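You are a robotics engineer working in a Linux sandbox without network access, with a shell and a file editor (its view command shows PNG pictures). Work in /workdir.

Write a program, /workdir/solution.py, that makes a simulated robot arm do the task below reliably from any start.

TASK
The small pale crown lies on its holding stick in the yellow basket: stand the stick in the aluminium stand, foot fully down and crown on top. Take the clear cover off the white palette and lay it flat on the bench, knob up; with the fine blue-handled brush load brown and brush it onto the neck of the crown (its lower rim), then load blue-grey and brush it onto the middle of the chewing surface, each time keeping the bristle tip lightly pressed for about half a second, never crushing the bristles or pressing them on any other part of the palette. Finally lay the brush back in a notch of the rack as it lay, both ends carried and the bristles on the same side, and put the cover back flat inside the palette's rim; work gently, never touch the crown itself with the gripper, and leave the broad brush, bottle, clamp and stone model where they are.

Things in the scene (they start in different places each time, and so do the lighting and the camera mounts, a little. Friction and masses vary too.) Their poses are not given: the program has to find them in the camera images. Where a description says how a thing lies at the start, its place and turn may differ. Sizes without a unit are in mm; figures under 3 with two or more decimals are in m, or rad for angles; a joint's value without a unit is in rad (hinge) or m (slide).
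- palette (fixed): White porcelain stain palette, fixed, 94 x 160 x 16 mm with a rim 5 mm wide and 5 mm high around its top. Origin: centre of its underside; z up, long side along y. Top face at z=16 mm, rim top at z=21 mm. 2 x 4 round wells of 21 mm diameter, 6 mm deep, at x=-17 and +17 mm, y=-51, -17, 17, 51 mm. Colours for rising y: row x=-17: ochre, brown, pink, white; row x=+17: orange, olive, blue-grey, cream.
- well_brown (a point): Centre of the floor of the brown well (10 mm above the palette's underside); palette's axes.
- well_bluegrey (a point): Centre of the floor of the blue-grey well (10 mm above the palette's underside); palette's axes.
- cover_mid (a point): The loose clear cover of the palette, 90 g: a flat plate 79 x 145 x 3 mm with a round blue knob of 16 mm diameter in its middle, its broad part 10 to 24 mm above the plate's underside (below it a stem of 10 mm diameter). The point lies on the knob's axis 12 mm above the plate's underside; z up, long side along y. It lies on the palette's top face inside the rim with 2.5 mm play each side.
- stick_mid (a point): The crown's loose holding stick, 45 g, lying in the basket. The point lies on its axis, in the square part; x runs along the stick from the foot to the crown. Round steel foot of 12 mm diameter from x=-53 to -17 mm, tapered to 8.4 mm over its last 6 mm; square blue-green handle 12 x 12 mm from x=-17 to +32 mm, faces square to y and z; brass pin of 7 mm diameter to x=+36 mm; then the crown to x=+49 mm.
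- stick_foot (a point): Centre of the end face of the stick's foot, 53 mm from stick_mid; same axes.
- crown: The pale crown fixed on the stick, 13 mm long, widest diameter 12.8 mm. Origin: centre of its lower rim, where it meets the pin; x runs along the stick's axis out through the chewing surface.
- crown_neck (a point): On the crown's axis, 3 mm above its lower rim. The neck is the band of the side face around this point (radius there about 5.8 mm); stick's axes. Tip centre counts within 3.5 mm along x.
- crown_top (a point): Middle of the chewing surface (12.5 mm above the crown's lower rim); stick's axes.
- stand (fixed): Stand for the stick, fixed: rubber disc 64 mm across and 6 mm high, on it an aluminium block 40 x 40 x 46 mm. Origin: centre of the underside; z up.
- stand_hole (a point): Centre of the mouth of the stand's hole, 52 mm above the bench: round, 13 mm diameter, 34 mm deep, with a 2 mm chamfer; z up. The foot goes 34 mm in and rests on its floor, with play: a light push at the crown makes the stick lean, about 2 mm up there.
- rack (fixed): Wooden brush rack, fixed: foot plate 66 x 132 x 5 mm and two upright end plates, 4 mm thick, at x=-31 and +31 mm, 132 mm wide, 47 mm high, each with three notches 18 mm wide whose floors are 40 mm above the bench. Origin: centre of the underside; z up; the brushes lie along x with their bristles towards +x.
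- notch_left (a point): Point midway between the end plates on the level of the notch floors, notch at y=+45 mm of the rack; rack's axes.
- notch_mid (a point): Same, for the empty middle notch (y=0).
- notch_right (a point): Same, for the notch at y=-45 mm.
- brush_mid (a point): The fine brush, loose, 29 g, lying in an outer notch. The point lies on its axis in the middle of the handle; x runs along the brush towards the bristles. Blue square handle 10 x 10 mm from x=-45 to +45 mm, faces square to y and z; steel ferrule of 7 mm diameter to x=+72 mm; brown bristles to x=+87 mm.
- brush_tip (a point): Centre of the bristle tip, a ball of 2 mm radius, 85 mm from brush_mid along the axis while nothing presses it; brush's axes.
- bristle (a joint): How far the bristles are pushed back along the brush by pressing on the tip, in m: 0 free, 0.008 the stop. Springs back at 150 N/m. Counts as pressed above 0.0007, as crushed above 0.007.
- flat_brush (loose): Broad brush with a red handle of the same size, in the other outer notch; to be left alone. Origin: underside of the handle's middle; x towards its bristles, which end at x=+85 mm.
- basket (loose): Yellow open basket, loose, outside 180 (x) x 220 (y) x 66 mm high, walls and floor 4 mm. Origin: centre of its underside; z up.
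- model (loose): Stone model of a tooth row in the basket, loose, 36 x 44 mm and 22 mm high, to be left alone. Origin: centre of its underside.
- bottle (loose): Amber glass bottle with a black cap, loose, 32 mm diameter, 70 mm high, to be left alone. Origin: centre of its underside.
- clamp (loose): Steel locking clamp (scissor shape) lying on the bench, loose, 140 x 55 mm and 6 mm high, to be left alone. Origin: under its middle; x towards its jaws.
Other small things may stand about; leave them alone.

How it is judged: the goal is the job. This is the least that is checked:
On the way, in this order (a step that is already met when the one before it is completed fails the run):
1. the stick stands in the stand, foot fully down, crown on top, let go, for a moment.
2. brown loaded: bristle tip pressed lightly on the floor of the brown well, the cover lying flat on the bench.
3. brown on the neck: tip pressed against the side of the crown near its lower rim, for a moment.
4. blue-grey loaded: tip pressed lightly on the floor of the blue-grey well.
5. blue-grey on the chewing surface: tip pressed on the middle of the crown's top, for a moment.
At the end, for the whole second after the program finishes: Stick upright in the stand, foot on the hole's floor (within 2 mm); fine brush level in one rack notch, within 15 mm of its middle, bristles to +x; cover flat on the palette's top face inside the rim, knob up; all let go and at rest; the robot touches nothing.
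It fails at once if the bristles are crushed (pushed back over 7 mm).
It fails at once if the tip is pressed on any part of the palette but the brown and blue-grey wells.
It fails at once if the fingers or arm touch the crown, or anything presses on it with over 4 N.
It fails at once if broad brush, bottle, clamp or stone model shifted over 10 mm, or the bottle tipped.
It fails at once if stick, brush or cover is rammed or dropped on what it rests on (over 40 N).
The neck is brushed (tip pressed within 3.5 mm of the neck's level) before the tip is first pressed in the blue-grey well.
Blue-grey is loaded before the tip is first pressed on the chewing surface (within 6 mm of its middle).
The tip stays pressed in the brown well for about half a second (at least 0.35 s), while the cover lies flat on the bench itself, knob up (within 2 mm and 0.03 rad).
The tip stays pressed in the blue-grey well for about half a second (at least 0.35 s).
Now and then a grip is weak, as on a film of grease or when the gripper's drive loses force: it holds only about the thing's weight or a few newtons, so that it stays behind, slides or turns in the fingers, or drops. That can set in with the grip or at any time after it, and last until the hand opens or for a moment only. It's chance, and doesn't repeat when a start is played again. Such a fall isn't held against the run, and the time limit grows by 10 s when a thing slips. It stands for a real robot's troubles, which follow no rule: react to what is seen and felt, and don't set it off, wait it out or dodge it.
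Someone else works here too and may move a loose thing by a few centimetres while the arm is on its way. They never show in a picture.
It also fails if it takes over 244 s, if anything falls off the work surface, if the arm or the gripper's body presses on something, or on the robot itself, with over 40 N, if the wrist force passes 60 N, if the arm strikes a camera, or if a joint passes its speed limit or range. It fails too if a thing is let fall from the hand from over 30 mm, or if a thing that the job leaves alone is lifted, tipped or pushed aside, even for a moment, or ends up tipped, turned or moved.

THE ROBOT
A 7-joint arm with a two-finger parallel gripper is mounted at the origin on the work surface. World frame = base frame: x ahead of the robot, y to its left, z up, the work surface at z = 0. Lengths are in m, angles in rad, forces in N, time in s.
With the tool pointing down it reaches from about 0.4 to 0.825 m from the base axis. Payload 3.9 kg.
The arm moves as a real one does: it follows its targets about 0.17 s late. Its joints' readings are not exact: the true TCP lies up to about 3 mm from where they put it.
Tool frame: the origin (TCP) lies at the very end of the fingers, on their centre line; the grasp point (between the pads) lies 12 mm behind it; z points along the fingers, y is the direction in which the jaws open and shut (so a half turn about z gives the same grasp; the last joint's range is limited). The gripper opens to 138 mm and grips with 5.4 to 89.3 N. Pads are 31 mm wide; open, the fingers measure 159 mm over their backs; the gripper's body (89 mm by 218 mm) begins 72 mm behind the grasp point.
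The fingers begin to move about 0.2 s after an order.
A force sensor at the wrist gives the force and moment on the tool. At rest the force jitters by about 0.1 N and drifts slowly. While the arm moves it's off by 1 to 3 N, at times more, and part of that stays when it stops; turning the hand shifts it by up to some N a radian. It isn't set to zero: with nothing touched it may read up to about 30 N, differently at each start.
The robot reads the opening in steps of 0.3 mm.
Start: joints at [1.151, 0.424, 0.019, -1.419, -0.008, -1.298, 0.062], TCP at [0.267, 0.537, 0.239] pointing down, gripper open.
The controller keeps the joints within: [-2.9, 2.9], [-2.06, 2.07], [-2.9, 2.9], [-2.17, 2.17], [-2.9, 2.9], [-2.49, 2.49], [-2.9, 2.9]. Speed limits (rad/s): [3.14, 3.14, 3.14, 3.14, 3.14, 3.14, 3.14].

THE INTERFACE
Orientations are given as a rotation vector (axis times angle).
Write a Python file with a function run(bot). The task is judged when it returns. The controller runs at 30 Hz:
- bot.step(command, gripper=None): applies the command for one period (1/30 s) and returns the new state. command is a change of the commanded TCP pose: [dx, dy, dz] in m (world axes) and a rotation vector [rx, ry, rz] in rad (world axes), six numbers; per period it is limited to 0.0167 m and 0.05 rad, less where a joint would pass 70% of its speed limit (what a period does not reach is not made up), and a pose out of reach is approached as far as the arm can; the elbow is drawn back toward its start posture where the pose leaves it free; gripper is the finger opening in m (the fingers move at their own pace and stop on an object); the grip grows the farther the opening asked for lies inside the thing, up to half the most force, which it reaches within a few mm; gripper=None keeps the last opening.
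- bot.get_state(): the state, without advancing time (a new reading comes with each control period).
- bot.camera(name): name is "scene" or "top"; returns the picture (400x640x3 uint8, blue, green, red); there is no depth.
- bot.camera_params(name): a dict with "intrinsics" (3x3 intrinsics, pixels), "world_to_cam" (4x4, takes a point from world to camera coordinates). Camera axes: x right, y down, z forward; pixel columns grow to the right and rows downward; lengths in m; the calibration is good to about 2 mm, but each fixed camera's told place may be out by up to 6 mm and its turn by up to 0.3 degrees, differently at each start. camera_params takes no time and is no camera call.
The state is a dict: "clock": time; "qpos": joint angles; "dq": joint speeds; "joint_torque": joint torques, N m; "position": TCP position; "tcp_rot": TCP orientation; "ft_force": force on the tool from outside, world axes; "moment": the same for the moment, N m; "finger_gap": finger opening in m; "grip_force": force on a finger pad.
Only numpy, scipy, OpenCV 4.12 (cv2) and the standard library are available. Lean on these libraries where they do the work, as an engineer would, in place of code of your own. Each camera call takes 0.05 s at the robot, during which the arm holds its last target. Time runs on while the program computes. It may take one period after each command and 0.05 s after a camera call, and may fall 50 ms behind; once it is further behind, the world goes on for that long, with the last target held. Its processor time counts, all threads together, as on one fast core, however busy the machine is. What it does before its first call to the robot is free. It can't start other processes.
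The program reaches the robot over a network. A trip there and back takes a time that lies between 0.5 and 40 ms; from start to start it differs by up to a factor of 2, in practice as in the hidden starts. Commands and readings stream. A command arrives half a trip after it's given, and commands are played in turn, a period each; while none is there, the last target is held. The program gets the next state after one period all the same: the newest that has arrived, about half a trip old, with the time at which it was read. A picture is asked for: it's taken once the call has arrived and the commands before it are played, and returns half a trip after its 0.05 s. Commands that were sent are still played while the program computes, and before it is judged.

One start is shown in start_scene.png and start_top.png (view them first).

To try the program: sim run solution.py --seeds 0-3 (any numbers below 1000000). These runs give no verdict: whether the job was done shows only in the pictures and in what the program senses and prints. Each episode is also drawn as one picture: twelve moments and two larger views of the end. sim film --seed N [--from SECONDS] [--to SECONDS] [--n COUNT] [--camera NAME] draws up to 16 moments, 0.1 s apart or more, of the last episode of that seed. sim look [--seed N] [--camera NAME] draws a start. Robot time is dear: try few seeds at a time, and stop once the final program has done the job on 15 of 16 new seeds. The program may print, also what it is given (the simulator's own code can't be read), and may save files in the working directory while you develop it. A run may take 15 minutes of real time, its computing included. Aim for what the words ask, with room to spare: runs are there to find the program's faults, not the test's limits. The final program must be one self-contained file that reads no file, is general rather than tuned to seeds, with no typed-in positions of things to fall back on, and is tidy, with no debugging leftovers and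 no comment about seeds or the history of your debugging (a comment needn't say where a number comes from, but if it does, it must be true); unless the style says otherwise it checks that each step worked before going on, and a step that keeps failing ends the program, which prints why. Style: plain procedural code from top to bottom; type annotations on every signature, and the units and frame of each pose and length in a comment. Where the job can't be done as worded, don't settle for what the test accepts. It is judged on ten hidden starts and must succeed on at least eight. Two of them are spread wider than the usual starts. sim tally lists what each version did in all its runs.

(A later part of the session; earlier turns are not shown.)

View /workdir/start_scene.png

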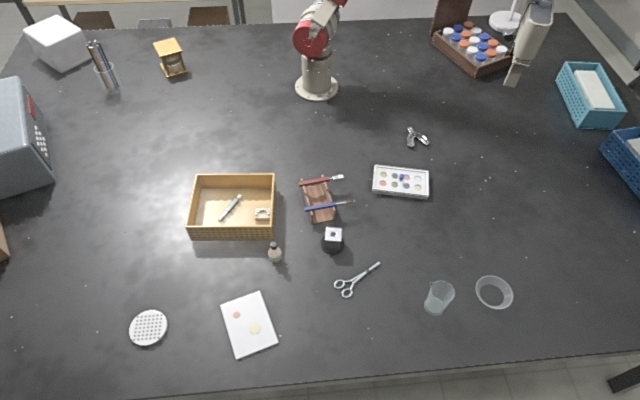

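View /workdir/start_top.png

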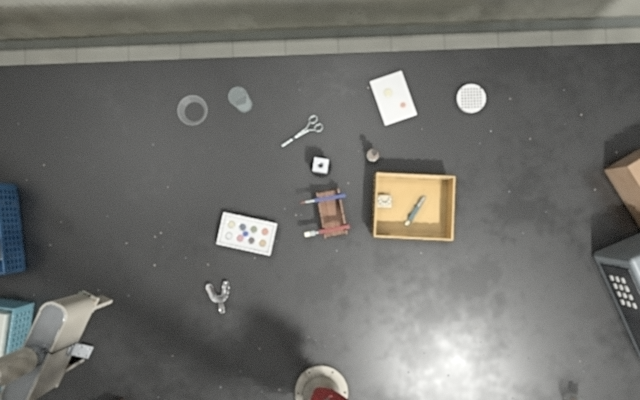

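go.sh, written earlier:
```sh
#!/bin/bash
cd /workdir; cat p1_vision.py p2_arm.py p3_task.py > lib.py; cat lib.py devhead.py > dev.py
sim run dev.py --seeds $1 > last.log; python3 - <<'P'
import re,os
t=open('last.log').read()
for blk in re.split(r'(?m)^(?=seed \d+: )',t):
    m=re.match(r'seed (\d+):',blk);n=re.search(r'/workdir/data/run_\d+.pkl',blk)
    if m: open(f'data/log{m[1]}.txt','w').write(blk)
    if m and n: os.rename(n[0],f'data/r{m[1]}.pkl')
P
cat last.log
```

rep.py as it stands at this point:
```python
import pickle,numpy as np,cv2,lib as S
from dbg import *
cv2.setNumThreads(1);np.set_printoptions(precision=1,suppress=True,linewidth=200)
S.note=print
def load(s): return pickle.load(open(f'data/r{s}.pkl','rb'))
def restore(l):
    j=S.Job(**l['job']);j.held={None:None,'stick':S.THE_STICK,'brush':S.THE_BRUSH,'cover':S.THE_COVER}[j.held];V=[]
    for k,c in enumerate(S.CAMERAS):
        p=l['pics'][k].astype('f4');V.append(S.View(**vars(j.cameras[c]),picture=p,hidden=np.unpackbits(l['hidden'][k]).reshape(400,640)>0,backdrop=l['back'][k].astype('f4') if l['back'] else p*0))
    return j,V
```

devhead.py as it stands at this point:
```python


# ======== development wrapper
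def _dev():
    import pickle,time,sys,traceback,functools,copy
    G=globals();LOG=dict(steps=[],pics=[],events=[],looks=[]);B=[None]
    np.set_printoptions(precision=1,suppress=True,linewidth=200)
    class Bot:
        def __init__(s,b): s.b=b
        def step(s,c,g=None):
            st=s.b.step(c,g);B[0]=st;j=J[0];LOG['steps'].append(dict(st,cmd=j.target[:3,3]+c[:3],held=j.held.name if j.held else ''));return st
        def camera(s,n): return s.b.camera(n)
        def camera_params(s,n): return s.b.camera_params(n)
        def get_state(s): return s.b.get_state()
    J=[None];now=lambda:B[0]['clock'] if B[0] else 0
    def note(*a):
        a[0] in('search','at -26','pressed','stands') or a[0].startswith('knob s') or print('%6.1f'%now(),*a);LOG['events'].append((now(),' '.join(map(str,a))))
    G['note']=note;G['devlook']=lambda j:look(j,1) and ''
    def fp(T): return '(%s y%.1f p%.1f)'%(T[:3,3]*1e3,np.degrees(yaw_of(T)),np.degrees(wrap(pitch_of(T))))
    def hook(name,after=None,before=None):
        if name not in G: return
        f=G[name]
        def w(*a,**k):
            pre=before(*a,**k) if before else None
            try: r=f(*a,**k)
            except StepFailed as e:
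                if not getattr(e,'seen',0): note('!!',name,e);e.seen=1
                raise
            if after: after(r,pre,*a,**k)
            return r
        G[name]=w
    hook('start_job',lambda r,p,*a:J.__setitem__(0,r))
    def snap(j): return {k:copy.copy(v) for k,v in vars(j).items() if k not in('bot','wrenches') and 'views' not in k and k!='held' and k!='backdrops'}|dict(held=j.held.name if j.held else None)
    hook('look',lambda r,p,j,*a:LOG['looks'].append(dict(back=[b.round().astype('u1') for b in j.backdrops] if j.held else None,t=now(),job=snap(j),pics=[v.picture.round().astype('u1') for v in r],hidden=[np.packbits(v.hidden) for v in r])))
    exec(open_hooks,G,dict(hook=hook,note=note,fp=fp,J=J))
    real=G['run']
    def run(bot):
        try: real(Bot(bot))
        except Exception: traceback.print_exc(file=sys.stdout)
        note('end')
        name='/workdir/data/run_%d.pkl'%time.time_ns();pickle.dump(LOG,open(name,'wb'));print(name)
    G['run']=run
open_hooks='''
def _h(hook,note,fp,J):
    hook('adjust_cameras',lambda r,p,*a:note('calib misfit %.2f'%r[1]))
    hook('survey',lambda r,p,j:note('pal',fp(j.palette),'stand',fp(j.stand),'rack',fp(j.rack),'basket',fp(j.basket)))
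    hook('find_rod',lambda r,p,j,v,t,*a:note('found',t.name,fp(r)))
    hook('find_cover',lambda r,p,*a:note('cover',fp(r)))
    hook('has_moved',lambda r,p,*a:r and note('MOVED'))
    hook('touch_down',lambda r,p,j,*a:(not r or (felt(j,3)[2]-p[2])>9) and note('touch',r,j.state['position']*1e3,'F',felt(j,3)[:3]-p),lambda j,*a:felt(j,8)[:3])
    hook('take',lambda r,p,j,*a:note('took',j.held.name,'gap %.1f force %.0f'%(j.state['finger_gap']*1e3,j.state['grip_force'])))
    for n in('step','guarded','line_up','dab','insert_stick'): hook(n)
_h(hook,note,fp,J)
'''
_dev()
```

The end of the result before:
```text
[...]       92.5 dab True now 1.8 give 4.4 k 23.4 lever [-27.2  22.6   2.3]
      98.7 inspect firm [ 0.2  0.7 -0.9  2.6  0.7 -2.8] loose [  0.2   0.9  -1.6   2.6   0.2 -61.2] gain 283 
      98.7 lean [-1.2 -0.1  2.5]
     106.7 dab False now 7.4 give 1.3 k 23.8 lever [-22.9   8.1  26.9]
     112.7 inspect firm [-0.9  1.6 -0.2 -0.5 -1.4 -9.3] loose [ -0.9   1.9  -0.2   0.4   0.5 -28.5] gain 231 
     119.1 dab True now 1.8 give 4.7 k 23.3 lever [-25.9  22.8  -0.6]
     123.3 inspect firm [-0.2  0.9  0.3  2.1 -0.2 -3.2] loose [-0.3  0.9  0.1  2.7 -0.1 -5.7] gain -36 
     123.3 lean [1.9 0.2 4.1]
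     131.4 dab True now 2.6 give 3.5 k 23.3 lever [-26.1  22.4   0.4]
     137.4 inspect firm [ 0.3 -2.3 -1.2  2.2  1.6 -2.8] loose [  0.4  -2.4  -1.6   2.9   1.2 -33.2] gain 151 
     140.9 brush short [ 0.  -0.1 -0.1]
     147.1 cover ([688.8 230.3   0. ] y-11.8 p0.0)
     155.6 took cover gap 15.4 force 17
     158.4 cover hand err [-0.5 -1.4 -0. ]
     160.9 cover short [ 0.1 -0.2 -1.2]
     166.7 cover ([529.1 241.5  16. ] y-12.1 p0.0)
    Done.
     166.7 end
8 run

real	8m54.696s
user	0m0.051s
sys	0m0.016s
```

```bash
cd /workdir; ls -la data/run_*; cat > salv.py <<'E'
import pickle,glob,os,re,numpy as np
T={}
for s in range(3,11): T[s]=float(re.findall(r'([\d.]+) took brush',open('last.log').read().split(f'seed {s}: stopped')[1])[0])
for f in glob.glob('data/run_*.pkl'):
    u=pickle._Unpickler(open(f,'rb'))
    try:u.load()
    except Exception as e: pass
    o=list(u.memo.values());lists=[x for x in o if isinstance(x,list) and len(x)>1000 and isinstance(x[0],dict)]
    ev=[x for x in o if isinstance(x,list) and x and isinstance(x[0],tuple) and len(x[0])==2 and isinstance(x[0][1],str)][0]
    looks=[x for x in o if isinstance(x,dict) and 'hidden' in x and 'pics' in x]
    tb=[t for t,e in ev if e.startswith('took brush')][0];s=min(T,key=lambda k:abs(T[k]-tb));print(s,len(lists[0]),len(looks),looks[-1]['t'])
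    pickle.dump(dict(steps=lists[0],events=ev,looks=looks),open(f'data/r{s}.pkl','wb'));os.remove(f)
E
python3 salv.py
python3 - <<'E'
s=open('/workdir/devhead.py').read()
s=s.replace("name='/workdir/data/run_%d.pkl'%time.time_ns();pickle.dump(LOG,open(name,'wb'));print(name)","name='/workdir/data/run_%d.pkl'%time.time_ns();looks=LOG.pop('looks');pickle.dump(LOG,open(name,'wb'));print(name)\n        for k in range(0,len(looks),8): pickle.dump(looks[k:k+8],open(name+'.%03d'%k,'wb'))")
open('/workdir/devhead.py','w').write(s)
s=open('/workdir/go.sh').read()
s=s.replace("    if m and n: os.rename(n[0],f'data/r{m[1]}.pkl')","""    if m and n:
        import pickle,glob
        D=pickle.load(open(n[0],'rb'));D['looks']=sum([pickle.load(open(f,'rb')) for f in sorted(glob.glob(n[0]+'.*'))],[]);pickle.dump(D,open(f'data/r{m[1]}.pkl','wb'))
        for f in glob.glob(n[0]+'*'): os.remove(f)""")
open('/workdir/go.sh','w').write(s)
E
cat > t9.py <<'E'
from rep import *
ims=[];S.note=lambda *a:None
for s in range(3,11):
    D=load(s);L=[l for l in D['looks'] if l['job']['held']=='brush'];j1,_=restore(D['looks'][-1]);first=[S.View(**vars(j1.cameras[c]),picture=D['looks'][0]['pics'][k].astype('f4')) for k,c in enumerate(S.CAMERAS)]
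    for n,l in enumerate(L[:6]):
        j,V=restore(l);j.first_views=first;j.backdrops=[v.backdrop.copy() for v in V];W=S.behind_hand(j,V);T=S.tcp(j)
        x=S.refine(W,lambda x,e:S.in_fingers(S.placed((0,S.BRUSH[1][:2]),S.shifted(T,x)@j.grip,e),S.shifted(T,x),.01,e),[.004]*3,[.0008]*3,12)
        print(s,'%.1f'%l['t'],x*1e3,'lean',S.find_lean(j,V)*1e3 if n>2 else '')
        if n==5:
            for v in V: ims.append(cv2.resize(cv2.getRectSubPix(v.picture.astype('u1'),(45,45),tuple(map(float,S.project(v,S.apply(T@j.grip,.075*S.X)).round()))),(400,400),interpolation=cv2.INTER_CUBIC))
grid('o.png',ims,4)
E
OMP_NUM_THREADS=1 python3 t9.py
```

View /workdir/o.png

```text
-rw-r--r-- 1 agent agent 67108864 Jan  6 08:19 data/run_1799223563554835054.pkl
-rw-r--r-- 1 agent agent 67108864 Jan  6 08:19 data/run_1799223579830273939.pkl
-rw-r--r-- 1 agent agent 67108864 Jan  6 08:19 data/run_1799223582894234521.pkl
-rw-r--r-- 1 agent agent 67108864 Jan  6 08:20 data/run_1799223605276452513.pkl
-rw-r--r-- 1 agent agent 67108864 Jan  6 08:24 data/run_1799223841624584323.pkl
-rw-r--r-- 1 agent agent 67108864 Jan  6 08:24 data/run_1799223847259717374.pkl
-rw-r--r-- 1 agent agent 67108864 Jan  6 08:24 data/run_1799223849163226326.pkl
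-rw-r--r-- 1 agent agent 67108864 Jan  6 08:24 data/run_1799223851128791031.pkl
8 4362 27 117.4417
4 4216 27 112.9167
7 4785 29 129.9583
9 4305 27 116.2417
5 4212 27 112.025
6 4221 27 112.3
10 4593 29 123.325
3 4272 27 114.0
3 75.0 [-0.1  1.  -1.4] lean 
3 76.8 [-2.7  1.6 -3.9] lean 
3 81.6 [ 0.7  0.2 -0. ] lean 
3 87.5 [-1.2 -3.8 -0.8] lean [-1.2  1.   0. ]
3 90.5 [-0.9 -1.9 -1.5] lean [-1.   0.9  0. ]
3 95.2 [-0.8 -1.5 -0.9] lean [-0.7  2.9  0. ]
4 73.4 [-1.9 -0.6 -1.8] lean 
4 75.2 [-1.  -0.6 -0.5] lean 
4 79.8 [-0.5 -0.9  0.7] lean 
4 85.8 [-0.4 -1.7 -0.1] lean [ 0.1 -1.8  0. ]
4 88.1 [-2.1 -3.2  0.1] lean [ 0.1 -1.8  0. ]
4 93.9 [-1.6 -4.2 -0.7] lean [-0.2  1.1  0. ]
5 73.0 [-0.9  1.1 -2.3] lean 
5 74.8 [-0.2  1.3 -1.2] lean 
5 79.7 [ 0.1  0.7 -0.8] lean 
5 85.9 [ 1.4 -0.6 -0.7] lean [-0.1  0.7  0. ]
5 88.5 [1.  0.3 1.1] lean [-0.1  0.8  0. ]
5 93.7 [ 1.5 -1.1  1.2] lean [0.  2.7 0. ]
6 73.7 [-1.4 -0.9 -2.3] lean 
6 75.5 [-1.  -0.5 -0.7] lean 
6 79.9 [-0.6 -0.7 -0.1] lean 
6 86.6 [ 1.4 -0.2  3.6] lean [-1.6 -0.6  0. ]
6 89.0 [0.2 0.5 1.5] lean [-1.6 -0.2  0. ]
6 94.3 [ 0.9 -1.   2.9] lean [-1.8  1.9  0. ]
7 91.9 [-0.9  0.7 -1.7] lean 
7 93.8 [ 0.6 -0.3 -0.1] lean 
7 98.8 [-0.  -0.1 -0.6] lean 
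7 105.0 [-0.5  0.7 -0.6] lean [-0.2 -0.   0. ]
7 106.9 [-0.3 -1.3  0.5] lean [-0.7  0.1  0. ]
7 112.6 [-0.3 -1.3  0.6] lean [-0.4  3.   0. ]
8 76.2 [-1.8  1.5 -2.1] lean 
8 78.0 [0.3 1.1 0.6] lean 
8 83.0 [-0.2  1.1  1.3] lean 
8 89.2 [0.6 1.4 0.1] lean [0.8 0.1 0. ]
8 92.2 [ 0.1 -2.3  1.8] lean [ 0.4 -0.1  0. ]
8 97.9 [-0.2 -2.4  1.9] lean [0.3 2.7 0. ]
9 75.3 [-0.   0.3 -0.6] lean 
9 77.1 [0.2 0.8 0.5] lean 
9 82.3 [-0.2  0.3 -0.9] lean 
9 88.4 [0.2 0.  0.1] lean [-0.7  0.7  0. ]
9 90.9 [-0.1 -0.1  0. ] lean [-0.3  0.8  0. ]
9 96.3 [-0.5 -0.8 -0.2] lean [-0.5  3.   0. ]
10 86.0 [-0.7  1.8  0.2] lean 
10 87.8 [-1.2  2.1 -1. ] lean 
10 92.7 [-0.2  1.7  1. ] lean 
10 98.7 [ 0.1  0.9 -0.4] lean [-1.  -0.1  0. ]
10 101.0 [-0.5 -1.1 -0.8] lean [-0.9  0.1  0. ]
10 106.8 [-0.  -2.1  0.6] lean [-0.7  0.6  0. ]
```

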